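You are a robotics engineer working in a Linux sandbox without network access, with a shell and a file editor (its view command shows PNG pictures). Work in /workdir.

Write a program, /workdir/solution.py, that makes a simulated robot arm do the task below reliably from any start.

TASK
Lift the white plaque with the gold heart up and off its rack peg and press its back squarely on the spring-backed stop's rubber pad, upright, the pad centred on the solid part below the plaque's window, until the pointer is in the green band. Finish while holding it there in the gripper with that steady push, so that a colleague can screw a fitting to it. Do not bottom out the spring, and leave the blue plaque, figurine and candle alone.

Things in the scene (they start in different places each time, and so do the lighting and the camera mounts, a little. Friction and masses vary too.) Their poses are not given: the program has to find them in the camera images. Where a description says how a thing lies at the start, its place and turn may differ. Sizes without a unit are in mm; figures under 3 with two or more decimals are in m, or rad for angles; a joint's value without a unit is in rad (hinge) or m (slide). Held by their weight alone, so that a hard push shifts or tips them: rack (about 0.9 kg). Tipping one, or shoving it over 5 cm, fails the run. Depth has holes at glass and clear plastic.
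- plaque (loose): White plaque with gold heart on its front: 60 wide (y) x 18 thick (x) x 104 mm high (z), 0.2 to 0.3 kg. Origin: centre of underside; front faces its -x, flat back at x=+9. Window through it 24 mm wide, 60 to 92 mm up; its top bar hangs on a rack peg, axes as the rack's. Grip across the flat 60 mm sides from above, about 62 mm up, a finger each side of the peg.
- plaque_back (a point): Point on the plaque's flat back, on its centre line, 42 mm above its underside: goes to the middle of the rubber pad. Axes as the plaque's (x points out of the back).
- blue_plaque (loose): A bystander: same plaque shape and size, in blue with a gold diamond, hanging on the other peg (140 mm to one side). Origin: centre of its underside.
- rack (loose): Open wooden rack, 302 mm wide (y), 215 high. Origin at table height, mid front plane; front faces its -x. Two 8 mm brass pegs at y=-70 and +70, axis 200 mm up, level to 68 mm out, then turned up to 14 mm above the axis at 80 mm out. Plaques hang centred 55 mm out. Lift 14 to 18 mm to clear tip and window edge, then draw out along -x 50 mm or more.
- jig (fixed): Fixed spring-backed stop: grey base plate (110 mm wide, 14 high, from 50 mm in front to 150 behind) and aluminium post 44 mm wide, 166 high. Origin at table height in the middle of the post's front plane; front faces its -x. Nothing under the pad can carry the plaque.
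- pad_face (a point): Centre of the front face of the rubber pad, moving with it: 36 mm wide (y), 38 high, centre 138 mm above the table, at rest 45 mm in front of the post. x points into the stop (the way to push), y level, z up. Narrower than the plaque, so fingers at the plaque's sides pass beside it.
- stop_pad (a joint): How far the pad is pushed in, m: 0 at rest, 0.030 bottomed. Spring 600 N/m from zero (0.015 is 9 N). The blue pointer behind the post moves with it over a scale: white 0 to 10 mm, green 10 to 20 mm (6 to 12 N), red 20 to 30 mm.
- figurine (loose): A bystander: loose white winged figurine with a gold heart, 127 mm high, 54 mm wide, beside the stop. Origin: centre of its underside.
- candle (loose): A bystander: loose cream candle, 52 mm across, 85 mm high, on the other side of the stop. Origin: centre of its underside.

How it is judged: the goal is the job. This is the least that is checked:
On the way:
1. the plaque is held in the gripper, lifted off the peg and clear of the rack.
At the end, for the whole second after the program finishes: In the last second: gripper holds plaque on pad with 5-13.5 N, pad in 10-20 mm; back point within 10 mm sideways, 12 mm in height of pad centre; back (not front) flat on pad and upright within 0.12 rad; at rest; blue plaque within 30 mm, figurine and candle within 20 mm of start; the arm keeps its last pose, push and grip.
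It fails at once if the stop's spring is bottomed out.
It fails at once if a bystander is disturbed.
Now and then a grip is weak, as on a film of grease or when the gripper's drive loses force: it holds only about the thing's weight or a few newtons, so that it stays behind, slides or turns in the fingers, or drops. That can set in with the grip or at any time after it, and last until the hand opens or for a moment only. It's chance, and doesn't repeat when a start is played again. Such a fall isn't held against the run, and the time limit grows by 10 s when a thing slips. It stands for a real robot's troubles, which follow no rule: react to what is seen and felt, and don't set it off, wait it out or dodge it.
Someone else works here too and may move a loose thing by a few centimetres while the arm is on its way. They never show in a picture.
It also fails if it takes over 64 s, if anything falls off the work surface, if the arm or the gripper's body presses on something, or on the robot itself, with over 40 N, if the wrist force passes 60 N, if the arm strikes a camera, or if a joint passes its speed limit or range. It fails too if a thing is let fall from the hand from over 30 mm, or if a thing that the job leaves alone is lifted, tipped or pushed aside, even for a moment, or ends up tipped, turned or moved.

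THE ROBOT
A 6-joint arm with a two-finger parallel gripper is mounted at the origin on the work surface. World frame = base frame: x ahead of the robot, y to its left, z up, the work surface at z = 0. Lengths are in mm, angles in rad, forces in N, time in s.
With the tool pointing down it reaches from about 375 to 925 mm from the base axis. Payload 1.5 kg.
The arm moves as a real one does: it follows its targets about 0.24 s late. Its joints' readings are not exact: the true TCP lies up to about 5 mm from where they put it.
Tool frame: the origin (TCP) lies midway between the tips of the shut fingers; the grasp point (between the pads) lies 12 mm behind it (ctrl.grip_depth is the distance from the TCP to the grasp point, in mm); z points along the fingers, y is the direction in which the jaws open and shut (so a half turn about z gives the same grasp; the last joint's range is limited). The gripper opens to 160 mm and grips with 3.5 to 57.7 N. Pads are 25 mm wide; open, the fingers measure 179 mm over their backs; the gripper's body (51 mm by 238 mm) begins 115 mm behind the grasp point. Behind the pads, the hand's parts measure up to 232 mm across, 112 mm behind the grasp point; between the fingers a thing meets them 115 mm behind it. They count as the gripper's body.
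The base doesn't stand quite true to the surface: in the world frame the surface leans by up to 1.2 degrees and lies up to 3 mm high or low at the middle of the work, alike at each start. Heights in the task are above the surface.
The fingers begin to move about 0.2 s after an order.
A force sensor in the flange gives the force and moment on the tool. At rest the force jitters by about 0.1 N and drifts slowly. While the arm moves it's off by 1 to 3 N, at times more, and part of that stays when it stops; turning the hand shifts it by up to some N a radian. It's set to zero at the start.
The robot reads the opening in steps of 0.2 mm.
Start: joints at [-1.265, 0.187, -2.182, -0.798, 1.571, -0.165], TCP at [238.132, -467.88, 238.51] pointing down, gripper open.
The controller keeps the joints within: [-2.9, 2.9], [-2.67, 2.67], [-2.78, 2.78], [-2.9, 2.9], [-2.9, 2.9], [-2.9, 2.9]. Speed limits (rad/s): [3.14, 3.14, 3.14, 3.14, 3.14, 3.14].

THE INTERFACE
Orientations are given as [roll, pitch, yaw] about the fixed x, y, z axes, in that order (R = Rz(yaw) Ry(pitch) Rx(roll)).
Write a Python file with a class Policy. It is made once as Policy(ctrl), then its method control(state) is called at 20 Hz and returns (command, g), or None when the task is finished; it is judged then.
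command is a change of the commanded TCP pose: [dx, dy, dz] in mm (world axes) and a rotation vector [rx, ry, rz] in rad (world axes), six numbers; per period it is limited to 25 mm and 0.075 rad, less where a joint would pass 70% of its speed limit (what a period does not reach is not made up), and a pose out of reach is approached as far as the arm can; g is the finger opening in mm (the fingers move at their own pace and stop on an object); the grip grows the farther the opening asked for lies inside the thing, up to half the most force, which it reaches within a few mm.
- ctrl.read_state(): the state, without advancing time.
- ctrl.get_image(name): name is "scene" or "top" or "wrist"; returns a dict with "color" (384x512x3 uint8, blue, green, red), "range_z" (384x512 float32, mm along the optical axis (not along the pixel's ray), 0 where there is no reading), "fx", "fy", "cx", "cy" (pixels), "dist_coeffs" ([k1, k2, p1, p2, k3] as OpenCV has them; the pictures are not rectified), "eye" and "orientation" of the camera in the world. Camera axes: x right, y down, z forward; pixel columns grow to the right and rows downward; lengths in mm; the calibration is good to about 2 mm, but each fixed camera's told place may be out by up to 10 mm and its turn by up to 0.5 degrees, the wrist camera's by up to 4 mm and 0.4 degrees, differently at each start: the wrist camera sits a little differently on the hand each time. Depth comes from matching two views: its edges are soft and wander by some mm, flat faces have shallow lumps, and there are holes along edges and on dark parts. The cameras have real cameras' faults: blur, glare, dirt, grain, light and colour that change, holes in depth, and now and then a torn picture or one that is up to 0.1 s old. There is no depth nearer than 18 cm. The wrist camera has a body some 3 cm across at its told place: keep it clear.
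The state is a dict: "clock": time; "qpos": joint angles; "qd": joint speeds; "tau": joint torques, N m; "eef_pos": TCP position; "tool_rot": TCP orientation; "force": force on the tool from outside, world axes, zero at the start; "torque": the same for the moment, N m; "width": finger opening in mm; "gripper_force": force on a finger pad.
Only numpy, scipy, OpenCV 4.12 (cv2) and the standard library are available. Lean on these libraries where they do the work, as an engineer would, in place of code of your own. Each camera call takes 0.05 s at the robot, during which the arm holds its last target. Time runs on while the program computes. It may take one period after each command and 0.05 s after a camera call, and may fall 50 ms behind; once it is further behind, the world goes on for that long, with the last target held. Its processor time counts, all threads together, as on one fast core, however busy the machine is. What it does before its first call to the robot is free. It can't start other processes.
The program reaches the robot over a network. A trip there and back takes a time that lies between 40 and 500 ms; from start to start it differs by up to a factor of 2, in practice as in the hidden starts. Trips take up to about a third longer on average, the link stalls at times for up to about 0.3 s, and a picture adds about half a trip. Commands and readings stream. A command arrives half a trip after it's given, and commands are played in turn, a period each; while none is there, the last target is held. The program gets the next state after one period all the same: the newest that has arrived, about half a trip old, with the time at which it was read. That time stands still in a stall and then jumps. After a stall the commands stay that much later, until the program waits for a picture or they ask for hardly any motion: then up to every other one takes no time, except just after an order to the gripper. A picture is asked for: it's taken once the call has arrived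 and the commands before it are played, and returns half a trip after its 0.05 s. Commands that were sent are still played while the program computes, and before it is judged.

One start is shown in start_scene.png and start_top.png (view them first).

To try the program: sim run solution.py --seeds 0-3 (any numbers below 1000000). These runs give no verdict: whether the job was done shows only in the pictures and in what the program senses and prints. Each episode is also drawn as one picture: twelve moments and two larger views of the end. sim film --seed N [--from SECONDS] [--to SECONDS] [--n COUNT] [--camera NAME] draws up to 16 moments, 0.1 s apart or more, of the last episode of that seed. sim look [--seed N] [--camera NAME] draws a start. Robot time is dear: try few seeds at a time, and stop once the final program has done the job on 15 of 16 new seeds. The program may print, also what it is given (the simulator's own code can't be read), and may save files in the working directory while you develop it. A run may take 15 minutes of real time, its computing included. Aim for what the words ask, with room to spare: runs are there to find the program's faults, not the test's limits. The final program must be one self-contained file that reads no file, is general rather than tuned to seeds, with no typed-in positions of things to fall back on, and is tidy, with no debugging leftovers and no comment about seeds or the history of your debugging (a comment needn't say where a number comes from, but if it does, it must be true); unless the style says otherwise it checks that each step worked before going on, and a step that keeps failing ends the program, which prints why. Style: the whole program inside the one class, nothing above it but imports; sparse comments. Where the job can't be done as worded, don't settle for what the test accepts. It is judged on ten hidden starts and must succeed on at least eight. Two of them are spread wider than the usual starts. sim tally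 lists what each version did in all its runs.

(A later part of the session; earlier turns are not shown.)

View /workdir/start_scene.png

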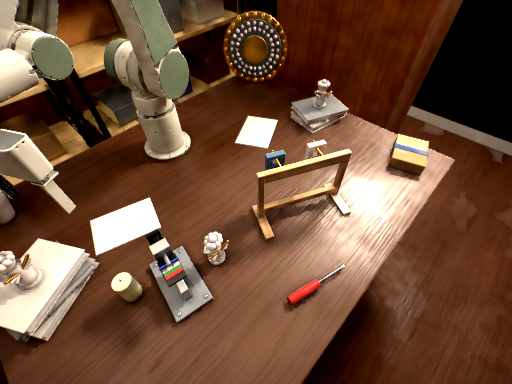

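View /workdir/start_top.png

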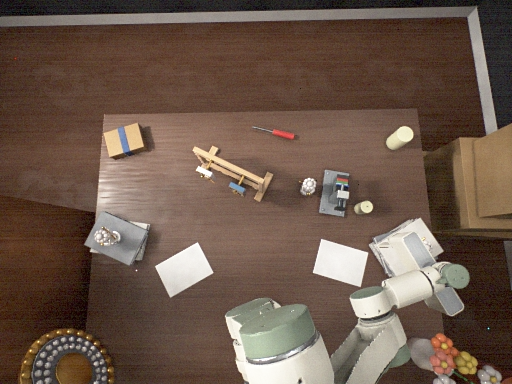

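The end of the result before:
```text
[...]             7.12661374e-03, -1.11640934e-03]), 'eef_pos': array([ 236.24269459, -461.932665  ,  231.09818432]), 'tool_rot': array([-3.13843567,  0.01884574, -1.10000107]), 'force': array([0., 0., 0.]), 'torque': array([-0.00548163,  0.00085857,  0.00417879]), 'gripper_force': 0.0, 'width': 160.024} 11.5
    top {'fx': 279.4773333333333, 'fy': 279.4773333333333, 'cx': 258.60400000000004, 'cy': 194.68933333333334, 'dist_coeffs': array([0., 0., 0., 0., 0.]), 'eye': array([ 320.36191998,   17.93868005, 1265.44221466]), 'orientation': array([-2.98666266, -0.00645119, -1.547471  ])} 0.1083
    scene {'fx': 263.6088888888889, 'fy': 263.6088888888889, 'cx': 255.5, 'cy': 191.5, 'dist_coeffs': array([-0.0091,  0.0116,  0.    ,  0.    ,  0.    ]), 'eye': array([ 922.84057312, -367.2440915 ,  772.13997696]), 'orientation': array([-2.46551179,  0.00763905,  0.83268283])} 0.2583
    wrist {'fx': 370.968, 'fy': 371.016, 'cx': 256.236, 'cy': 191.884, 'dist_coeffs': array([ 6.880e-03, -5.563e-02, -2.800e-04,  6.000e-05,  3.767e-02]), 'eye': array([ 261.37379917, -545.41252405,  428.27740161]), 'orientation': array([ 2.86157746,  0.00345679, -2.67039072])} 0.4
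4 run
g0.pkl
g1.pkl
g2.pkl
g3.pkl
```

```bash
cd /workdir; cat > u.py <<'E'
import numpy as np, cv2, pickle
from scipy.spatial.transform import Rotation as Rot
def cloud(im):
    K=np.array([[im['fx'],0,im['cx']],[0,im['fy'],im['cy']],[0,0,1]])
    u,v=np.meshgrid(np.arange(512),np.arange(384))
    r=cv2.undistortPoints(np.stack([u,v],-1).reshape(-1,1,2).astype(np.float32),K,im['dist_coeffs']).reshape(384,512,2)
    z=im['range_z']
    P=np.dstack([r*z[...,None],z])
    return P@Rot.from_euler('xyz',im['orientation']).as_matrix().T+im['eye'], z>0
def hm(im,lo=-20,hi=260):
    P,ok=cloud(im)
    h=cv2.applyColorMap(np.clip((P[...,2]-lo)/(hi-lo)*255,0,255).astype(np.uint8),cv2.COLORMAP_TURBO); h[~ok]=0
    return h
E
python3 -c "
from u import *
rows=[]
for i in range(4):
    d=pickle.load(open(f'data/g{i}.pkl','rb'))
    t=d['top']
    c=lambda a:cv2.resize(a[90:260,130:400],None,fx=2,fy=2,interpolation=cv2.INTER_NEAREST)
    rows.append(np.hstack([c(t['color']),c(hm(t)),hm(d['scene'])[30:370]]))
cv2.imwrite('m.png',np.vstack(rows))
st=d['st'];w=d['wrist']
R=Rot.from_euler('xyz',st['tool_rot']).as_matrix()
print(R.T@(w['eye']-st['eef_pos']), R.T@Rot.from_euler('xyz',w['orientation']).as_matrix(),R)
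"
```

View /workdir/m.png

```text
[  82.07217473   14.84062839 -198.82322336] [[ 4.75834479e-04 -9.66094632e-01 -2.58187793e-01]
 [ 9.99999844e-01  5.34839372e-04 -1.58299666e-04]
 [ 2.91021454e-04 -2.58187677e-01  9.66094736e-01]] [[ 0.45351265 -0.89123137 -0.00573666]
 [-0.89105063 -0.45353798  0.01822306]
 [-0.01884275 -0.00315274 -0.99981749]]
```

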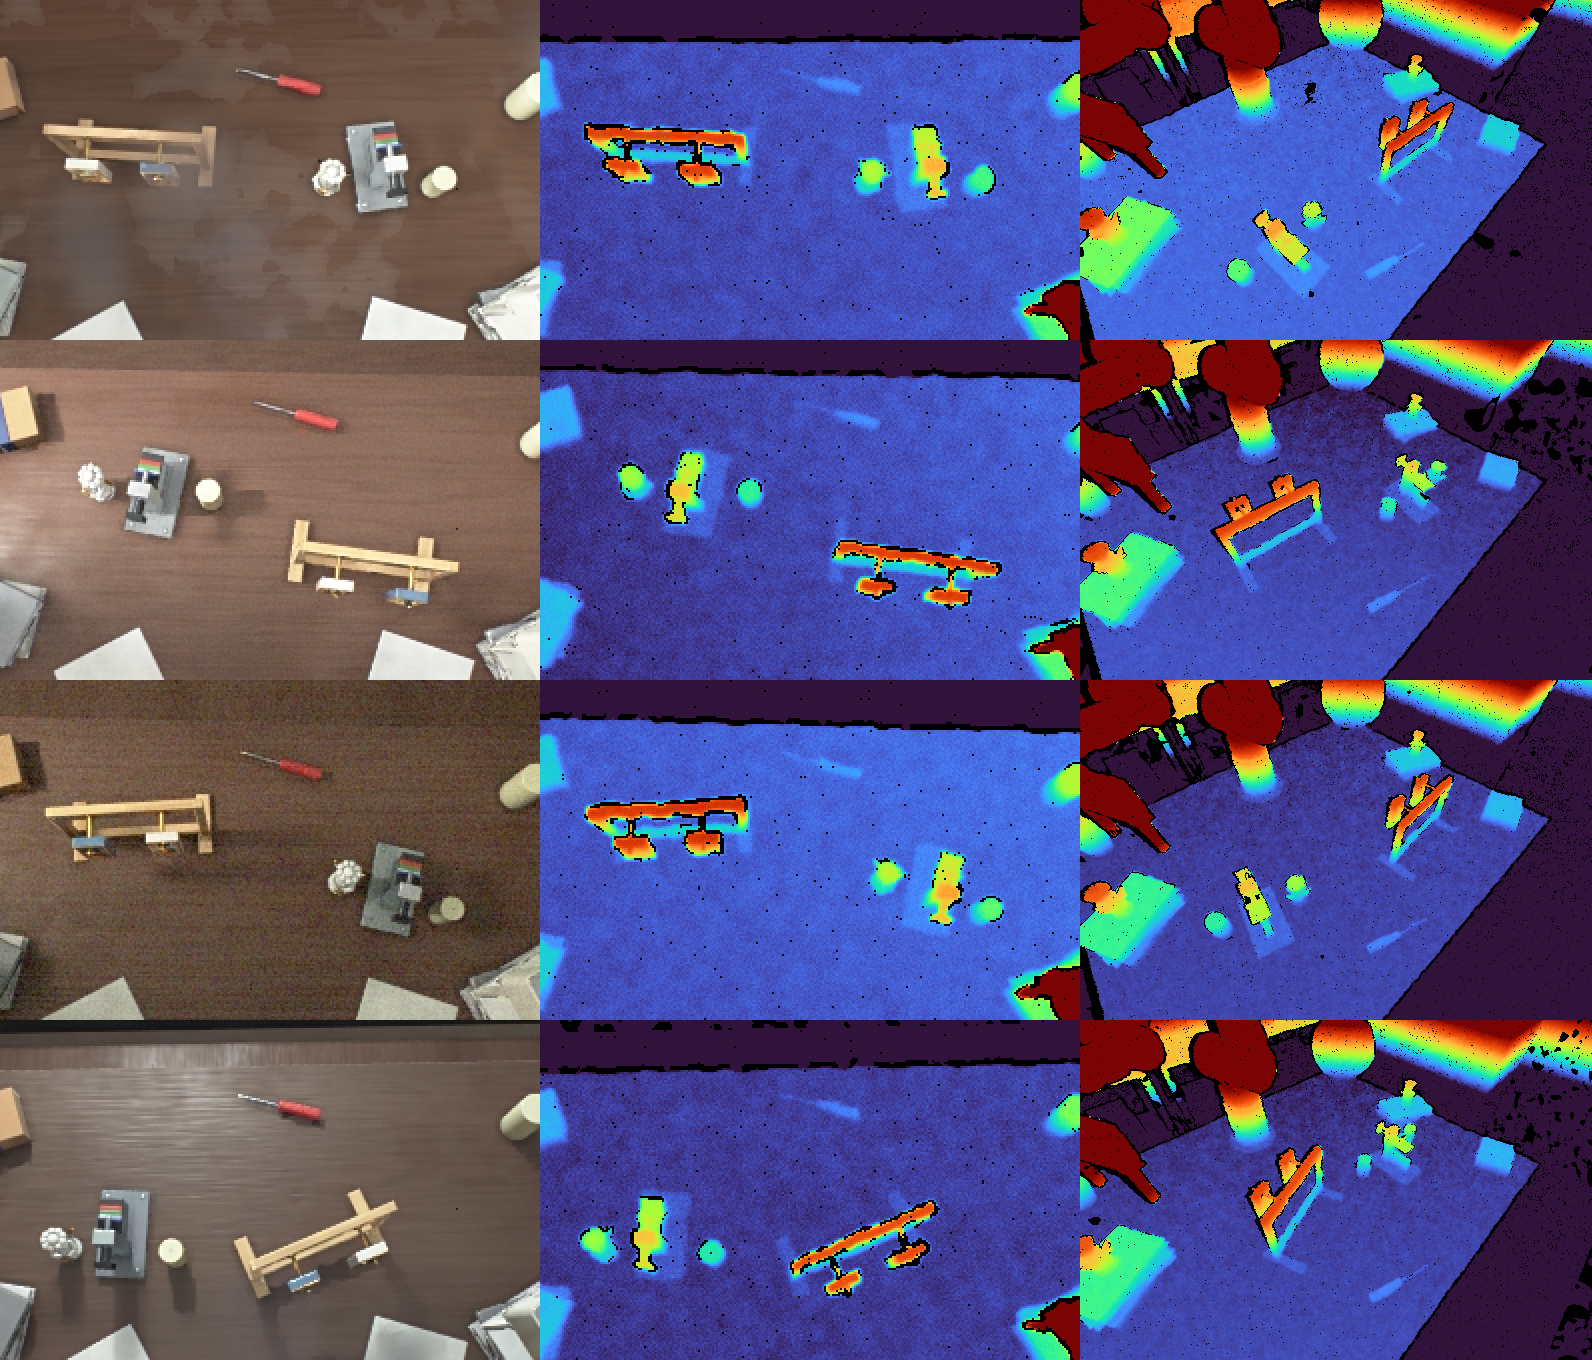

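```bash
cd /workdir; cat > ex.py <<'E'
import numpy as np, cv2, pickle, os
from scipy.spatial.transform import Rotation as Rot
class Policy:
    def __init__(s, ctrl):
        s.c=ctrl; s.g=100.; s.gen=s.run(); s.log=[]; s.ims={}
    def control(s, st):
        s.st=st
        try: cmd=next(s.gen)
        except StopIteration:
            n=len(os.listdir('/workdir/data'))
            pickle.dump((s.ims,s.log),open(f'/workdir/data/e{n}.pkl','wb')); print(n)
            return None
        s.log.append((st,cmd,s.g))
        return cmd,s.g
    def cloud(s,im):
        K=np.array([[im['fx'],0,im['cx']],[0,im['fy'],im['cy']],[0,0,1]])
        u,v=np.meshgrid(np.arange(512),np.arange(384))
        r=cv2.undistortPoints(np.stack([u,v],-1).reshape(-1,1,2).astype(np.float32),K,im['dist_coeffs']).reshape(384,512,2)
        z=im['range_z']
        P=np.dstack([r*z[...,None],z])
        return (P@Rot.from_euler('xyz',im['orientation']).as_matrix().T+im['eye'])[z>0]
    def coarse(s,im):
        P=s.cloud(im); P=P[(P[:,0]>250)&(P[:,0]<950)&(abs(P[:,1])<600)]
        T=P[abs(P[:,2])<30]
        for t in (15,8,5):
            pl=np.linalg.lstsq(np.c_[T[:,:2],np.ones(len(T))],T[:,2],rcond=None)[0]
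            T=T[abs(T[:,2]-T[:,:2]@pl[:2]-pl[2])<t]
        h=P[:,2]-P[:,:2]@pl[:2]-pl[2]
        H=np.zeros((140,240),np.float32)
        np.maximum.at(H,(((P[:,0]-250)/5).astype(int),((P[:,1]+600)/5).astype(int)),h)
        out=[]
        for boxes,lo,hi in (([(0,20,-151,151),(-64,-46,40,100),(-64,-46,-100,-40)],190,240),([(-45,-35,-18,18),(-35,0,-8,8),(0,110,-22,22)],130,180)):
            M=((H>lo)&(H<hi)).astype(np.float32)-(H>=hi)
            best=(-1e9,)
            gx,gy=np.mgrid[-36:37,-36:37]*5.
            for yaw in np.arange(-1.2,1.21,.05):
                x=gx*np.cos(yaw)+gy*np.sin(yaw); y=-gx*np.sin(yaw)+gy*np.cos(yaw)
                ins=lambda m:np.any([(x>=a-m)&(x<=b+m)&(y>=c-m)&(y<=d+m) for a,b,c,d in boxes],0)
                k=ins(0)*1.-.5*(ins(30)&~ins(6))
                S=cv2.filter2D(M,-1,(k/ins(0).sum()).astype(np.float32),borderType=cv2.BORDER_CONSTANT)
                i=np.unravel_index(S.argmax(),S.shape)
                if S[i]>best[0]: best=(S[i],252.5+5*i[0],-597.5+5*i[1],yaw)
            out.append(best)
        print(pl,out)
        return out
    def wait(s,n):
        for _ in range(n): yield np.zeros(6)
    def move(s,p,yaw,v=300,pitch=0):
        R=Rot.from_euler('xyz',[np.pi,pitch,yaw])
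        for k in range(2):
            d=p-s.st['eef_pos']; r=(R*Rot.from_euler('xyz',s.st['tool_rot']).inv()).as_rotvec()
            L=np.linalg.norm(d)
            n=int(max(L/v*1.5*20,np.linalg.norm(r)*30,np.sqrt(L*6/1200)*20))+2
            t=np.linspace(0,1,n+1); w=np.diff(3*t*t-2*t**3)
            for a in w: yield np.r_[d,r]*a
            yield from s.wait(14)
            print(round(s.st['clock'],2),'err',(p-s.st['eef_pos']).round(1),s.st['force'].round(1))
    def snap(s,name):
        s.ims[name]=(s.c.get_image('wrist'),s.st)
    def run(s):
        top=s.c.get_image('top'); s.ims['top']=(top,s.st)
        rk,jg=s.coarse(top)
        at=lambda o,x,y,z:np.array([o[1]+x*np.cos(o[3])-y*np.sin(o[3]),o[2]+x*np.sin(o[3])+y*np.cos(o[3]),z])
        yield from s.move(s.st['eef_pos']+[30,0,70],-1.1)
        yield from s.move(at(jg,-20,0,260),jg[3]); s.snap('j0')
        yield from s.move(at(jg,-80,0,200),jg[3]); s.snap('j1')
        yield from s.move(at(jg,-80,0,300),jg[3],pitch=-.4); s.snap('j2')
        yield from s.move(at(rk,-55,0,320),rk[3]); s.snap('r0')
        yield from s.move(at(rk,-55,70,250),rk[3]); s.snap('r1')
        yield from s.move(at(rk,-55,-70,250),rk[3]); s.snap('r2')
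        yield from s.move(at(rk,-150,-70,260),rk[3],pitch=-.6); s.snap('r3')
E
sim run ex.py --seeds 0-1
```

```text
seed 0: ran (24.71 s, 0.18 s of it while the program computed)
  peaks (forces smoothed over 0.04 s; joint_speed as a share of its limit): {'wrist_N': 1.41, 'joint_speed': 0.67}
  printed:
    [ 0.0046591  -0.00885961  0.97690683] [(np.float32(0.7582583), np.float64(642.5), np.float64(252.5), np.float64(-0.049999999999998934)), (np.float32(0.5281385), np.float64(582.5), np.float64(-282.5), np.float64(0.050000000000001155))]
    1.7 err [-1.6  5.7 -6.7] [ 0.   0.3 -1. ]
    2.71 err [-0.3  0.3 -0.9] [-0.1  0.  -0.4]
    5.21 err [0.4 0.3 0. ] [-6.1 -2.3 -0.7]
    6.0 err [-0.4 -0.4  0.1] [-5.6 -2.3 -0.4]
    7.63 err [-0.4  0.  -0.4] [-5.1 -2.  -0.3]
    8.49 err [ 0.4 -0.1  0.4] [-4.8 -1.9 -0.6]
    10.13 err [-0.1 -0.1  0.4] [-4.9 -2.3 -2.2]
    10.94 err [ 0.1  0.1 -0.4] [-4.9 -2.1 -2. ]
    14.62 err [0.1 0.4 0. ] [-5.4 -2.1 -0.4]
    15.43 err [-0.1 -0.4 -0. ] [-5.3 -2.1 -0.3]
    17.08 err [-0.2  0.2 -0.5] [-5.1 -1.8 -0.1]
    17.93 err [ 0.2 -0.3  0.5] [-5.7 -2.1 -0.8]
    19.69 err [ 0.1 -1.   0.1] [-4.8 -1.2 -0.2]
    20.56 err [-0.   0.9 -0.1] [-5.  -1.2 -0.4]
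    22.37 err [-1.7  0.  -1. ] [-4.  -0.8 -2.6]
    23.22 err [1.  0.  1.1] [-4.1 -1.3 -2.7]
    4
seed 1: ran (26.59 s, 0.14 s of it while the program computed)
  peaks (forces smoothed over 0.04 s; joint_speed as a share of its limit): {'wrist_N': 1.34, 'joint_speed': 0.35}
  printed:
    [ 3.89034724e-03 -2.88256110e-03 -6.31319033e+00] [(np.float32(0.7386018), np.float64(472.5), np.float64(-117.5), np.float64(0.40000000000000147)), (np.float32(0.49570817), np.float64(482.5), np.float64(317.5), np.float64(-0.09999999999999898))]
    1.67 err [-1.6  5.7 -6.8] [ 0.2  0.5 -0.2]
    2.66 err [-0.3  0.3 -0.8] [-0.1  0.4 -0.3]
    7.46 err [0.  0.1 0.1] [1.3 2.9 0.2]
    8.25 err [ 0.  -0.3  0.1] [ 1.4  2.9 -0.1]
    9.88 err [-0.5  0.  -0.4] [1.5 3.6 0.2]
    10.72 err [0.4 0.1 0.4] [ 1.7  3.3 -0.3]
    12.4 err [-0.1  0.1  0.4] [0.1 3.4 1. ]
    13.2 err [ 0.2 -0.1 -0.4] [-0.2  3.5  1.2]
    16.47 err [ 0.1 -0.4  0. ] [ 0.8  5.5 -0.1]
    17.27 err [-0.1  0.4 -0. ] [ 0.7  5.5 -0.2]
    18.93 err [-0.4  0.5 -0.6] [1.  4.7 0.3]
    19.79 err [ 0.3 -0.5  0.5] [ 1.3  4.8 -0.5]
    21.55 err [ 0.1 -0.5 -0.1] [0.8 6.  0.1]
    22.4 err [-0.   0.5  0.1] [ 0.4  5.7 -0.2]
    24.28 err [-0.3 -0.2 -0. ] [-1.3  4.5  1.5]
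    25.08 err [0.3 0.2 0. ] [-0.5  4.8  1.5]
    5
seed 0 drawn, picture: /workdir/pics/film_6_0.png
seed 1 drawn, picture: /workdir/pics/film_6_1.png
2 run
```

```bash
cd /workdir; python3 -c "
from u import *
for n in (4,5):
    ims,log=pickle.load(open(f'data/e{n}.pkl','rb'))
    a=[np.vstack([ims[k][0]['color'],hm(ims[k][0],-10,230)]) for k in ['j0','j1','j2','r0','r1','r3']]
    cv2.imwrite(f'm{n}.png',np.vstack([np.hstack(a[:3]),np.hstack(a[3:])]))
"
```

View /workdir/m4.png

View /workdir/m5.png

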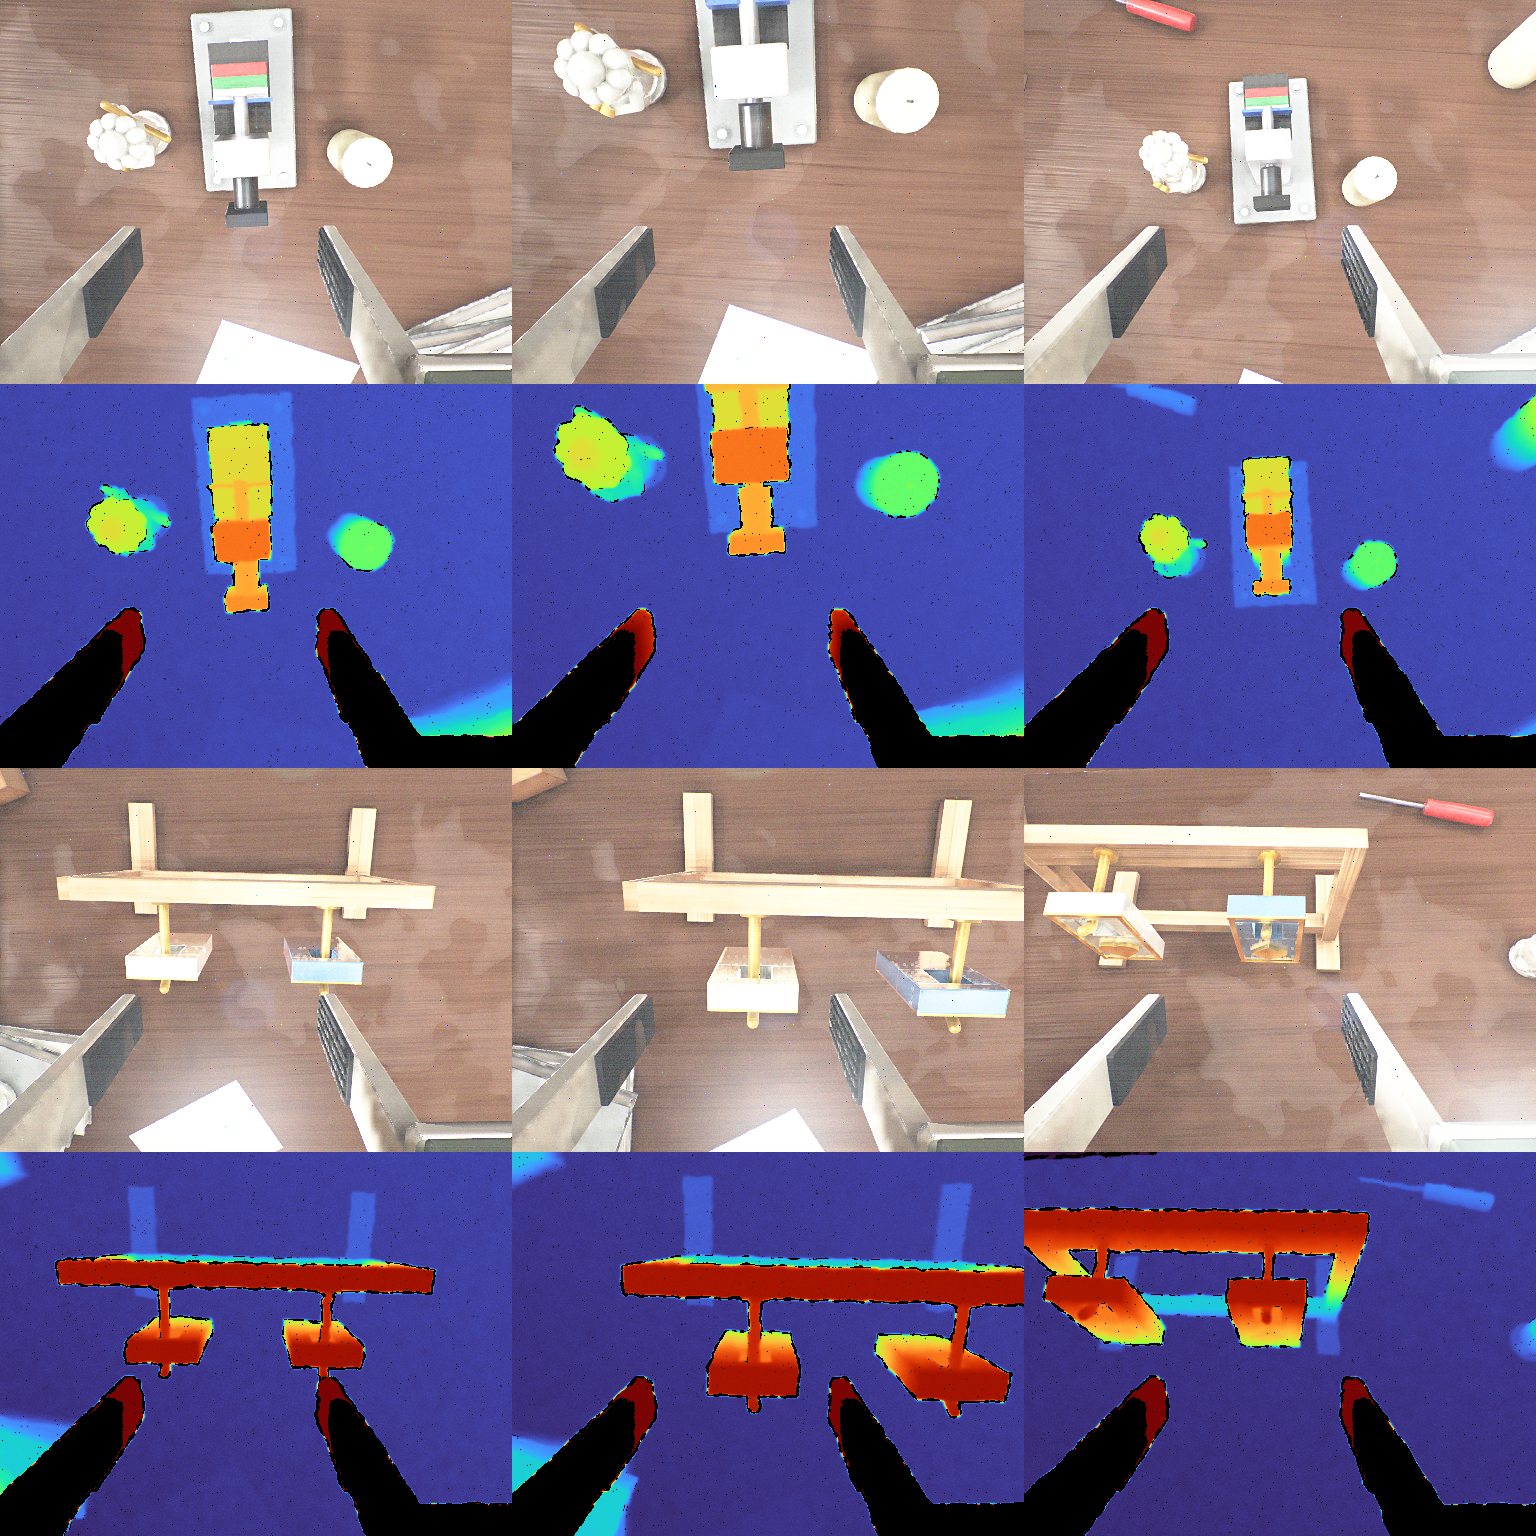

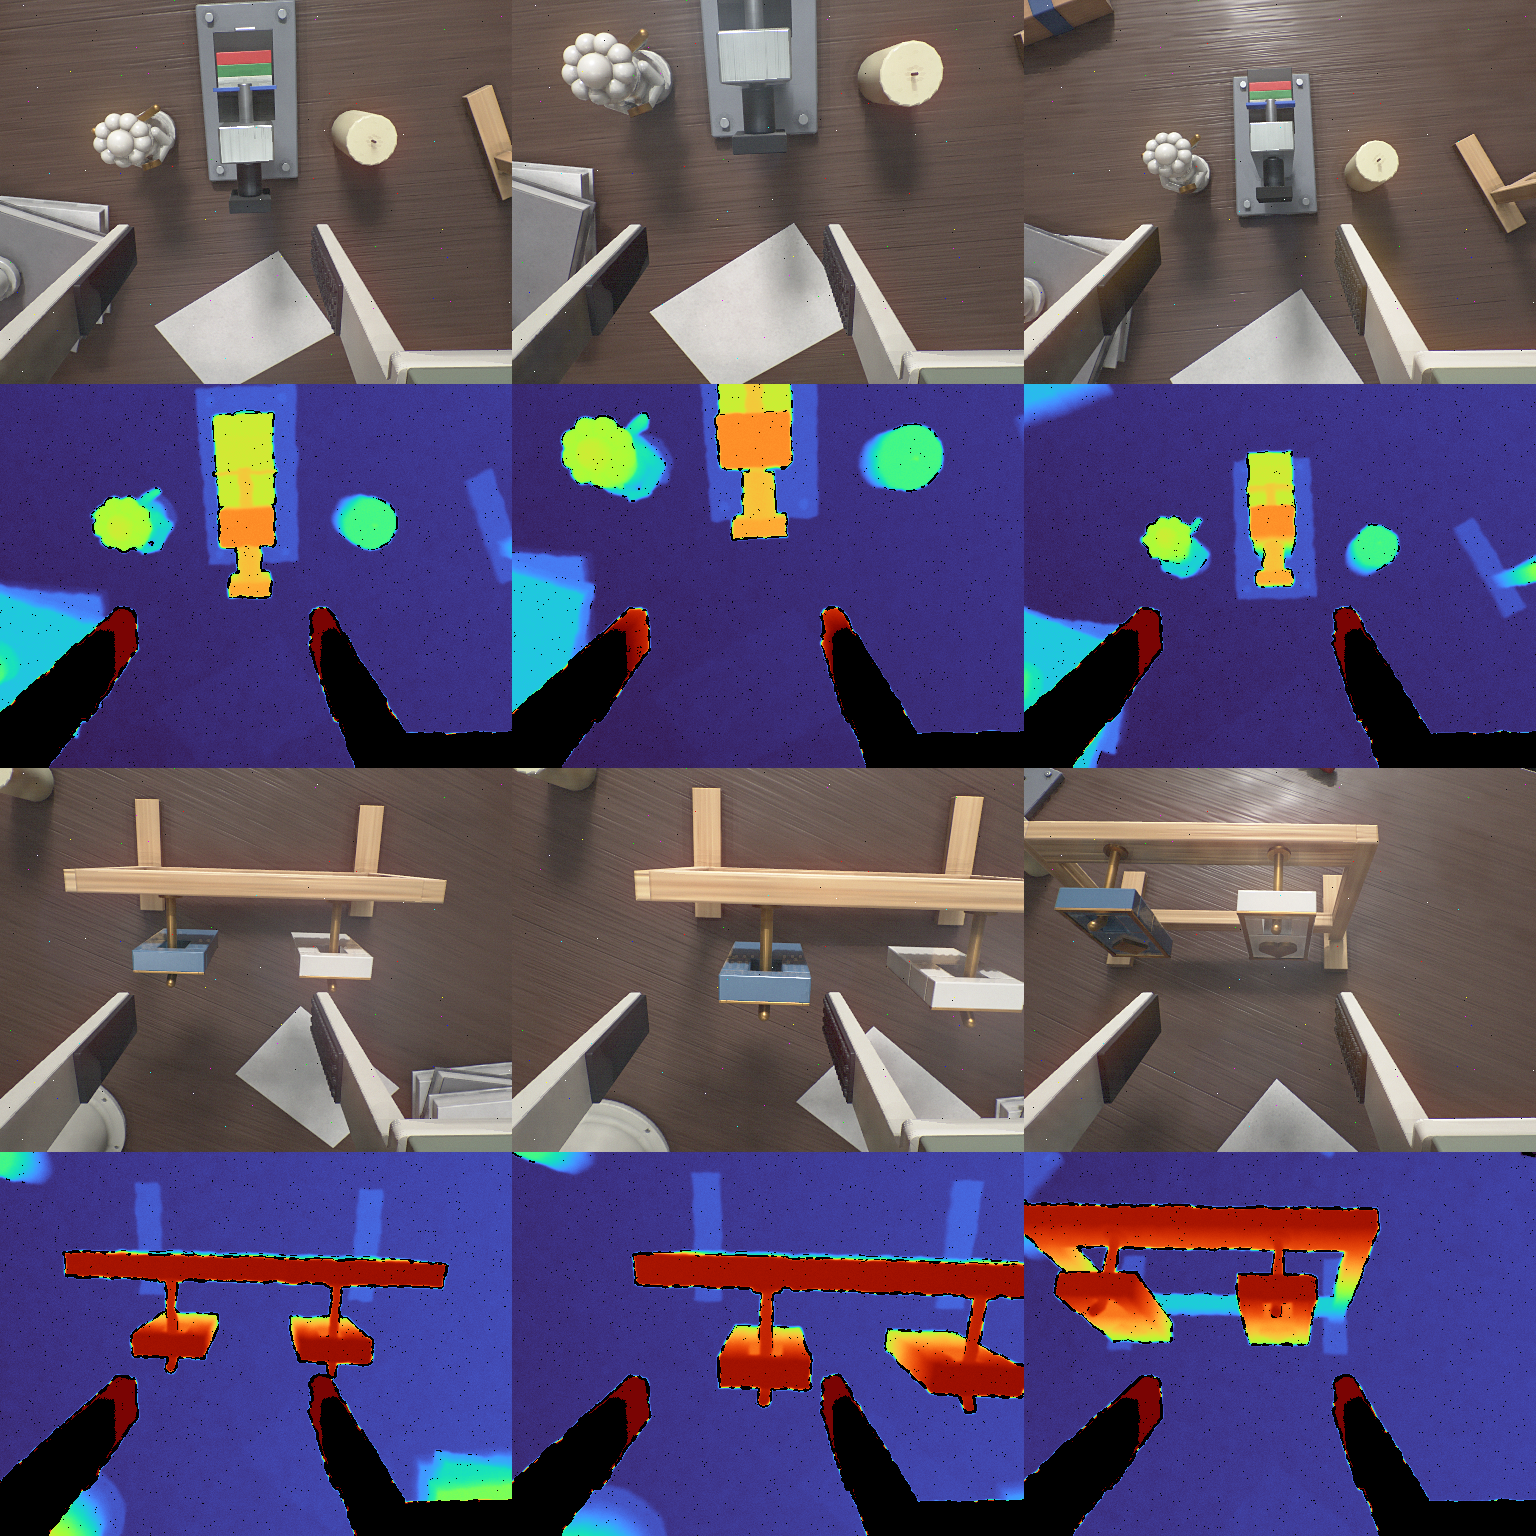

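```bash
cd /workdir; python3 -c "import matplotlib; print(matplotlib.__version__)"; cat >> u.py <<'E'
def plot(pts,xr,yr,s=4,val=None,lo=0,hi=1):
    W=int((xr[1]-xr[0])*s);H=int((yr[1]-yr[0])*s)
    im=np.full((H,W,3),255,np.uint8)
    for x in range(int(np.ceil(xr[0]/10))*10,int(xr[1]),10):
        cv2.line(im,(int((x-xr[0])*s),0),(int((x-xr[0])*s),H),(215,)*3 if x else (0,0,0))
        if x%20==0: cv2.putText(im,str(x),(int((x-xr[0])*s),10),0,.35,(0,0,0))
    for y in range(int(np.ceil(yr[0]/10))*10,int(yr[1]),10):
        cv2.line(im,(0,int((yr[1]-y)*s)),(W,int((yr[1]-y)*s)),(215,)*3 if y else (0,0,0))
        if y%20==0: cv2.putText(im,str(y),(0,int((yr[1]-y)*s)),0,.35,(0,0,0))
    col=cv2.applyColorMap(np.clip((val-lo)/(hi-lo)*255,0,255).astype(np.uint8)[:,None],cv2.COLORMAP_TURBO)[:,0] if val is not None else np.zeros((len(pts),3),np.uint8)
    for p,c in zip(pts,col): cv2.circle(im,(int((p[0]-xr[0])*s),int((yr[1]-p[1])*s)),1,tuple(map(int,c)),-1)
    return im
def tile(rows):
    rs=[]
    for r in rows:
        h=max(i.shape[0] for i in r); rs.append(np.hstack([np.pad(i,((0,h-i.shape[0]),(0,4),(0,0))) for i in r]))
    w=max(i.shape[1] for i in rs); return np.vstack([np.pad(i,((0,4),(0,w-i.shape[1]),(0,0))) for i in rs])
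def tool(im,st):
    P,ok=cloud(im); R=Rot.from_euler('xyz',st['tool_rot']).as_matrix()
    return (P[ok]-st['eef_pos'])@R
E
python3 -c "
from u import *
rows=[]
for n in (4,5):
    ims,log=pickle.load(open(f'data/e{n}.pkl','rb'))
    for k in ims:
        if k=='top':continue
        P,ok=cloud(ims[k][0]);P=P[ok];T=P[abs(P[:,2])<25]
        for t in (10,5,3,2):
            pl=np.linalg.lstsq(np.c_[T[:,:2]-[550,0],np.ones(len(T))],T[:,2],rcond=None)[0]
            e=T[:,2]-(T[:,:2]-[550,0])@pl[:2]-pl[2];T=T[abs(e)<t]
        Q=tool(*ims[k]); F=Q[(abs(Q[:,2]+10)<20)&(abs(Q[:,0])<30)&(abs(abs(Q[:,1])-55)<15)]
        print(n,k,pl.round(4),e.std().round(2),[ (np.percentile(f[:,0],[2,98]).round(1),np.percentile(f[:,1],[2,98]).round(1),np.percentile(f[:,2],98).round(1),f.mean(0).round(1)) for f in (F[F[:,1]<0],F[F[:,1]>0])])
    Q=tool(*ims['j0']); F=Q[(Q[:,2]<30)]
    J=tool(*ims['j0'])*[1,-1,-1]+[0,0,260]; J=J[(abs(J[:,1])<30)&(J[:,2]>100)&(J[:,2]<200)]
    rows.append([plot(F[:,[1,0]],(-75,75),(-25,25),5,F[:,2],-35,5),plot(F[:,[0,2]],(-25,25),(-45,10),5,F[:,1],-60,60),plot(F[:,[1,2]],(-75,75),(-45,10),5,F[:,0],-15,15)])
    rows.append([plot(J[:,:2],(-50,150),(-40,40),4,J[:,2],120,175),plot(J[:,[0,2]],(-50,150),(100,180),4,J[:,1],-25,25)])
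cv2.imwrite('m.png',tile(rows))
"
```

View /workdir/m.png

```text
4 j0 [ 4.2000e-03 -8.1000e-03  6.4171e+00] 0.91 [(array([-17.6,  10.7]), array([-61.8, -49.5]), np.float64(2.1), array([  1.6, -52.1, -18. ])), (array([-16.2,  10.7]), array([49.1, 60.7]), np.float64(1.8), array([  3.6,  52.2, -17.8]))]
4 j1 [ 3.6000e-03 -8.2000e-03  5.7389e+00] 0.85 [(array([-17.2,  10.5]), array([-62.2, -49.5]), np.float64(1.9), array([  1.6, -52.1, -18.1])), (array([-21. ,  11.1]), array([49.3, 62.1]), np.float64(3.0), array([  2.8,  52.2, -17.5]))]
4 j2 [ 4.2000e-03 -6.0000e-03  5.4779e+00] 0.95 [(array([-17.4,  10.5]), array([-60.8, -49.6]), np.float64(2.0), array([  1.5, -52.1, -18.2])), (array([-20.5,  11.1]), array([49.4, 60.7]), np.float64(6.1), array([  2.9,  52.3, -17.6]))]
4 r0 [ 0.007  -0.0063  4.7496] 0.99 [(array([-18.9,  10.5]), array([-61.4, -49.7]), np.float64(1.1), array([  1.3, -52.1, -18. ])), (array([-19.2,  10.6]), array([49.5, 61.6]), np.float64(2.5), array([  3.1,  52.5, -17.7]))]
4 r1 [ 0.0074 -0.0062  4.1245] 0.9 [(array([-17.3,  10.5]), array([-63. , -49.5]), np.float64(0.3), array([  1.5, -52.1, -18.2])), (array([-19.4,  10.7]), array([49.4, 60.2]), np.float64(4.0), array([  3.1,  52.1, -17.5]))]
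4 r2 [ 0.0071 -0.0065  4.7009] 0.9 [(array([-17.5,  10.5]), array([-60.9, -49.6]), np.float64(1.4), array([  1.6, -52. , -18. ])), (array([-16.1,  10.7]), array([49.2, 63.7]), np.float64(4.0), array([  3.5,  52.3, -17.8]))]
4 r3 [ 0.0076 -0.0034  1.2489] 0.93 [(array([-18.6,  10.5]), array([-62.2, -49.5]), np.float64(2.1), array([  1.5, -52.1, -18. ])), (array([-16. ,  10.8]), array([49.5, 61. ]), np.float64(4.0), array([  3.2,  52.3, -17.9]))]
5 j0 [ 0.0063 -0.0097  3.2353] 0.94 [(array([-17.1,  11. ]), array([-65.2, -53.5]), np.float64(2.4), array([  2. , -55.9, -17.4])), (array([-20.5,  11.3]), array([45.7, 56.6]), np.float64(1.9), array([  4.2,  48.7, -17.3]))]
5 j1 [ 0.0061 -0.0093  2.7307] 0.88 [(array([-15.8,  11. ]), array([-64.8, -53.4]), np.float64(3.2), array([  2.1, -55.7, -17.4])), (array([-18.8,  11.2]), array([45.3, 58. ]), np.float64(3.2), array([  4.4,  48.6, -16.9]))]
5 j2 [ 0.0069 -0.0068  1.4761] 0.98 [(array([-16.7,  11. ]), array([-65.6, -53.4]), np.float64(0.9), array([  2.1, -55.9, -17.5])), (array([-17.2,  11.2]), array([45.6, 62.5]), np.float64(6.3), array([  4.3,  49.1, -17. ]))]
5 r0 [ 0.0041 -0.0134  2.9629] 0.99 [(array([-14.7,  10.9]), array([-65. , -53.6]), np.float64(1.8), array([  2. , -55.8, -17.4])), (array([-20.5,  11.3]), array([45.4, 61.4]), np.float64(3.6), array([  4.1,  49.1, -17. ]))]
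5 r1 [ 0.0045 -0.0135  2.8299] 0.9 [(array([-16.4,  10.7]), array([-64.6, -53.5]), np.float64(2.4), array([  1.9, -55.9, -17.5])), (array([-18.2,  11.2]), array([45.6, 60.6]), np.float64(4.6), array([  4.3,  49. , -16.8]))]
5 r2 [ 0.0033 -0.0135  2.6129] 0.92 [(array([-15.1,  11. ]), array([-65.3, -53.4]), np.float64(1.4), array([  2.2, -55.8, -17.3])), (array([-15.5,  11.2]), array([45.4, 61.3]), np.float64(3.9), array([  4.6,  48.9, -17. ]))]
5 r3 [ 0.0009 -0.0098  0.7525] 0.93 [(array([-15. ,  10.9]), array([-64.8, -53.4]), np.float64(-1.0), array([  2.2, -55.7, -17.7])), (array([-17.6,  11.1]), array([45.3, 60.8]), np.float64(3.4), array([  4.5,  49.1, -17.2]))]
Traceback (most recent call last):
  File "<string>", line 1, in <module>
    import matplotlib; print(matplotlib.__version__)
    ^^^^^^^^^^^^^^^^^
ModuleNotFoundError: No module named 'matplotlib'
```

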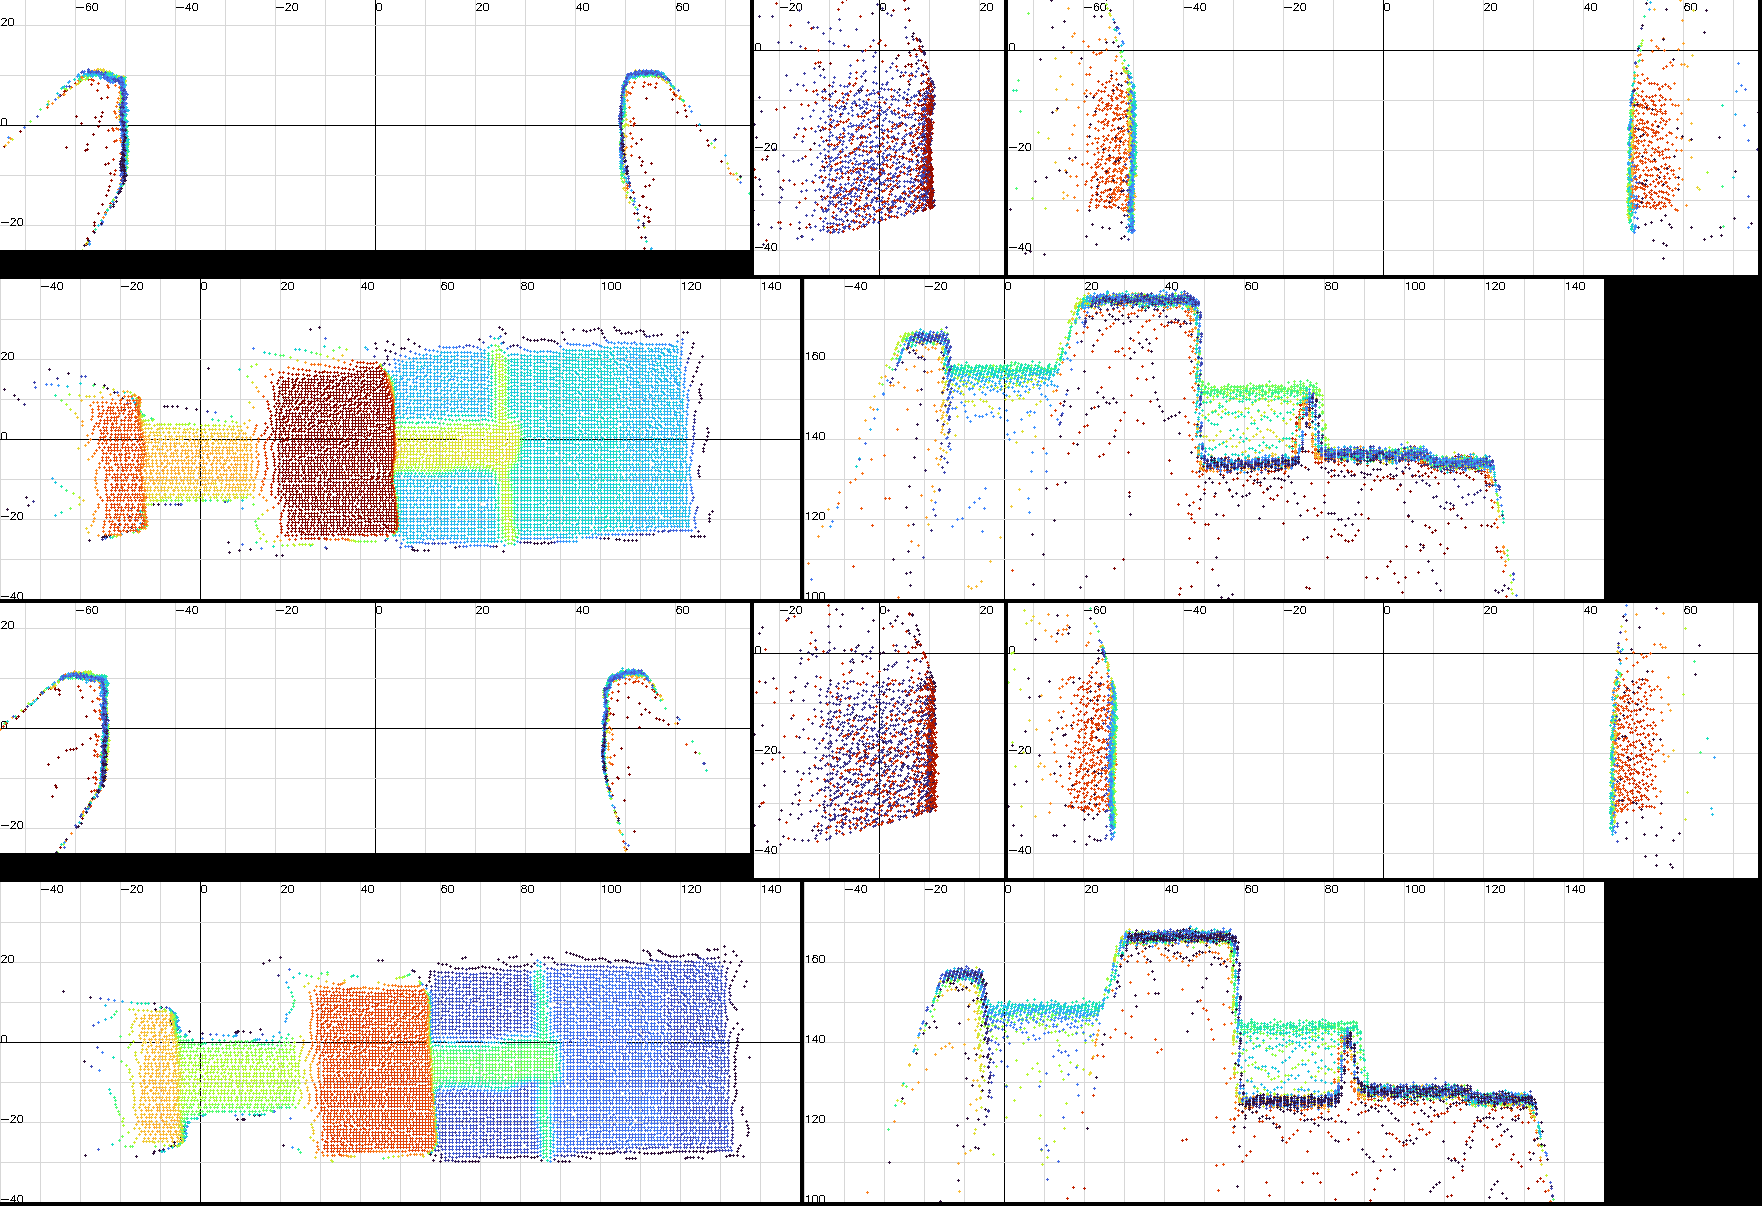

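```bash
cd /workdir; cat > k.py <<'E'
from u import *
np.set_printoptions(suppress=True,linewidth=160)
ims,log=pickle.load(open('data/e5.pkl','rb'))
c=log[0][0]['eef_pos'].copy()
for i,(st,cmd,g) in enumerate(log[:190]):
    if i<60 and i%2==0 or i%6==0: print(i,round(st['clock'],3),(st['eef_pos']-c).round(1),st['force'].round(1),round(st['width'],1),cmd[:3].round(1))
    c+=cmd[:3]
from scipy.optimize import least_squares
L=log+pickle.load(open('data/e4.pkl','rb'))[1]
Q=np.array([l[0]['qpos'] for l in L])[::5];P=np.array([l[0]['eef_pos'] for l in L])[::5];Rr=Rot.from_euler('xyz',[l[0]['tool_rot'] for l in L][::5])
print(Q.min(0),Q.max(0))
for k in ims: print(k,ims[k][1]['qpos'].round(3),ims[k][1]['eef_pos'].round(0),ims[k][1]['tool_rot'].round(3))
E
python3 k.py
```

```text
0 0.0 [0. 0. 0.] [0. 0. 0.] 160.0 [0.4 0.  1. ]
2 0.342 [-1.7  0.1 -3.9] [0.2 0.  0.2] 160.0 [1.9 0.  4.4]
4 0.45 [ -6.    0.1 -14. ] [-0.2  0.4  0.1] 160.0 [2.8 0.  6.5]
6 0.558 [-11.7  -0.4 -26.3] [-0.4  0.9 -0.9] 158.6 [3.2 0.  7.4]
8 0.658 [-15.4  -2.7 -33.9] [ 0.2  0.5 -1.5] 142.7 [3.1 0.  7.1]
10 0.767 [-16.2  -4.5 -35.3] [ 0.2  0.9 -0.8] 121.5 [2.4 0.  5.6]
12 0.85 [-15.9  -5.  -34.4] [-0.4  0.  -0.2] 105.6 [1.2 0.  2.9]
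14 0.958 [-11.2  -5.2 -23.7] [ 0.4  0.5 -0.9] 100.5 [0. 0. 0.]
16 1.058 [ -5.6  -5.5 -10.8] [-0.2 -0.1  0.3] 100.0 [0. 0. 0.]
18 1.158 [-1.5 -5.8 -1. ] [-0.3  0.2  0.1] 100.0 [0. 0. 0.]
20 1.258 [ 0.4 -5.8  3.7] [0.2 0.9 0.2] 100.0 [0. 0. 0.]
22 1.358 [ 1.  -5.3  4.9] [-0.1  0.4 -0.2] 100.0 [0. 0. 0.]
24 1.467 [ 1.3 -5.4  5.7] [ 0.1  0.6 -0.2] 100.0 [0. 0. 0.]
26 1.558 [ 1.5 -5.6  6.3] [-0.3  0.3  0.1] 100.0 [0. 0. 0.]
28 1.667 [ 1.6 -5.7  6.8] [ 0.2  0.5 -0.2] 100.0 [-0.1  0.4 -0.5]
30 1.758 [ 2.1 -7.3  8.7] [-0.2  0.3 -0.2] 100.0 [-0.4  1.4 -1.6]
32 1.858 [  3.  -10.1  12.2] [-0.1  0.5 -0.2] 100.0 [-0.3  1.1 -1.3]
34 1.967 [  3.4 -11.4  13.8] [-0.2  0.7 -0. ] 100.0 [0. 0. 0.]
36 2.058 [  3.2 -10.7  13.2] [-0.2  0.1  0.1] 100.0 [0. 0. 0.]
38 2.158 [ 2.5 -8.5 10.9] [-0.1  0.3 -0.8] 100.0 [0. 0. 0.]
40 2.258 [ 2.1 -7.   9. ] [ 0.3  0.8 -0. ] 100.0 [0. 0. 0.]
42 2.358 [ 2.  -6.5  8.3] [0.2 0.3 0.1] 100.0 [0. 0. 0.]
44 2.458 [ 2.  -6.3  8. ] [-0.2  0.7 -0.3] 100.0 [0. 0. 0.]
46 2.558 [ 1.9 -6.1  7.7] [-0.1  0.9 -0.3] 100.0 [0. 0. 0.]
48 2.658 [ 1.9 -6.1  7.6] [-0.1  0.4 -0.3] 100.0 [ 0.1  0.3 -0. ]
50 2.758 [ 1.6 -7.4  7.6] [-0.2  0.5 -0.1] 100.0 [ 0.4  1.7 -0.1]
52 2.858 [  0.5 -11.4   7.8] [-0.3  0.8 -0.8] 100.0 [ 0.7  3.  -0.2]
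54 2.958 [ -1.  -17.6   7.9] [-0.7  0.3  0.2] 100.0 [ 1.   4.2 -0.2]
56 3.058 [ -3.1 -24.6   7.4] [ 0.2 -0.2 -0.1] 100.0 [ 1.3  5.3 -0.3]
58 3.158 [ -5.  -31.8   7.8] [ 0.4 -0.4 -0.6] 100.0 [ 1.6  6.4 -0.3]
60 3.258 [ -6.6 -39.3   8.8] [ 0.5 -0.  -0.3] 100.0 [ 1.9  7.4 -0.4]
66 3.558 [-11.2 -58.9  10.5] [-0.2 -0.3 -0.5] 100.0 [ 2.5 10.  -0.5]
72 3.858 [-14.8 -74.7  11.6] [ 0.1  0.4 -0.4] 100.0 [ 3.  12.  -0.6]
78 4.158 [-17.2 -87.   13. ] [0.7 0.4 0.3] 100.0 [ 3.4 13.4 -0.7]
84 4.458 [-18.7 -94.9  13.7] [0.6 0.7 0.4] 100.0 [ 3.5 14.1 -0.8]
90 4.758 [-19.4 -98.9  14. ] [1.4 0.5 0.1] 100.0 [ 3.6 14.3 -0.8]
96 5.058 [-19.7 -98.8  14.2] [0.3 1.7 0.1] 100.0 [ 3.5 13.8 -0.7]
102 5.358 [-19.7 -94.8  13.2] [ 1.3  1.3 -0.2] 100.0 [ 3.2 12.7 -0.7]
108 5.658 [-18.1 -86.9  12.8] [ 1.6  2.6 -0. ] 100.0 [ 2.8 11.1 -0.6]
114 5.958 [-15.4 -74.6  11.9] [ 0.9  2.7 -0.7] 100.0 [ 2.2  8.8 -0.5]
120 6.25 [-12.1 -59.7  10.6] [1.5 4.  0.3] 100.0 [ 1.5  5.9 -0.3]
126 6.567 [ -5.7 -36.6   9.2] [ 1.5  4.  -0.3] 100.0 [ 0.6  2.3 -0.1]
132 6.858 [ -0.3 -14.9   7.7] [ 1.9  4.5 -0.4] 100.0 [0. 0. 0.]
138 7.167 [ 1.7 -7.   7.5] [ 1.3  3.2 -0.4] 100.0 [0. 0. 0.]
144 7.458 [ 1.9 -6.2  7.5] [1.3 2.9 0.2] 100.0 [0.  0.1 0. ]
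150 7.758 [ 1.9 -6.1  7.3] [ 1.3  2.9 -0.2] 100.0 [0. 0. 0.]
156 8.058 [ 1.9 -5.9  7.4] [1.  3.3 0.4] 100.0 [0. 0. 0.]
162 8.525 [ 4.8 -6.2 10.3] [ 1.3  3.2 -0.1] 100.0 [-3.3  0.3 -3.3]
168 8.833 [31.  -8.2 36.7] [2.1 3.3 1. ] 100.0 [-5.9  0.6 -5.9]
174 9.133 [29.5 -8.2 34.8] [1.5 3.7 0.3] 100.0 [-0.8  0.1 -0.8]
180 9.433 [ 5.1 -6.4 10.6] [ 1.3  3.6 -0.8] 100.0 [0. 0. 0.]
186 9.717 [ 2.8 -5.8  8.3] [2.  3.6 0.2] 100.0 [0. 0. 0.]
[-1.26525411 -0.29846131 -2.63365127 -2.12582508  1.30011673 -1.57901685] [ 0.65528497  0.49608072 -1.71113178 -0.44915244  2.17191471  0.71377206]
top [-1.265  0.192 -2.189 -0.792  1.571 -0.165] [ 236. -462.  231.] [-3.138  0.019 -1.1  ]
j0 [ 0.451  0.224 -2.045 -0.697  1.571  0.55 ] [463. 320. 260.] [-3.141  0.    -0.1  ]
j1 [ 0.512  0.261 -2.255 -0.945  1.571  0.612] [402. 325. 200.] [ 3.141  0.    -0.1  ]
j2 [ 0.655  0.094 -2.395 -1.218  1.3    0.714] [403. 326. 300.] [-3.141 -0.401 -0.1  ]
r0 [-0.514 -0.152 -2.222 -0.499  1.571 -0.914] [ 422. -139.  320.] [-3.142  0.     0.4  ]
r1 [-0.402 -0.131 -2.469 -0.766  1.571 -0.803] [394. -74. 249.] [-3.141  0.     0.4  ]
r2 [-0.602  0.095 -2.248 -0.772  1.571 -1.001] [ 449. -204.  250.] [-3.141  0.     0.399]
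r3 [-1.179 -0.099 -2.611 -0.937  2.172 -1.579] [ 361. -241.  260.] [-3.141 -0.601  0.399]
```

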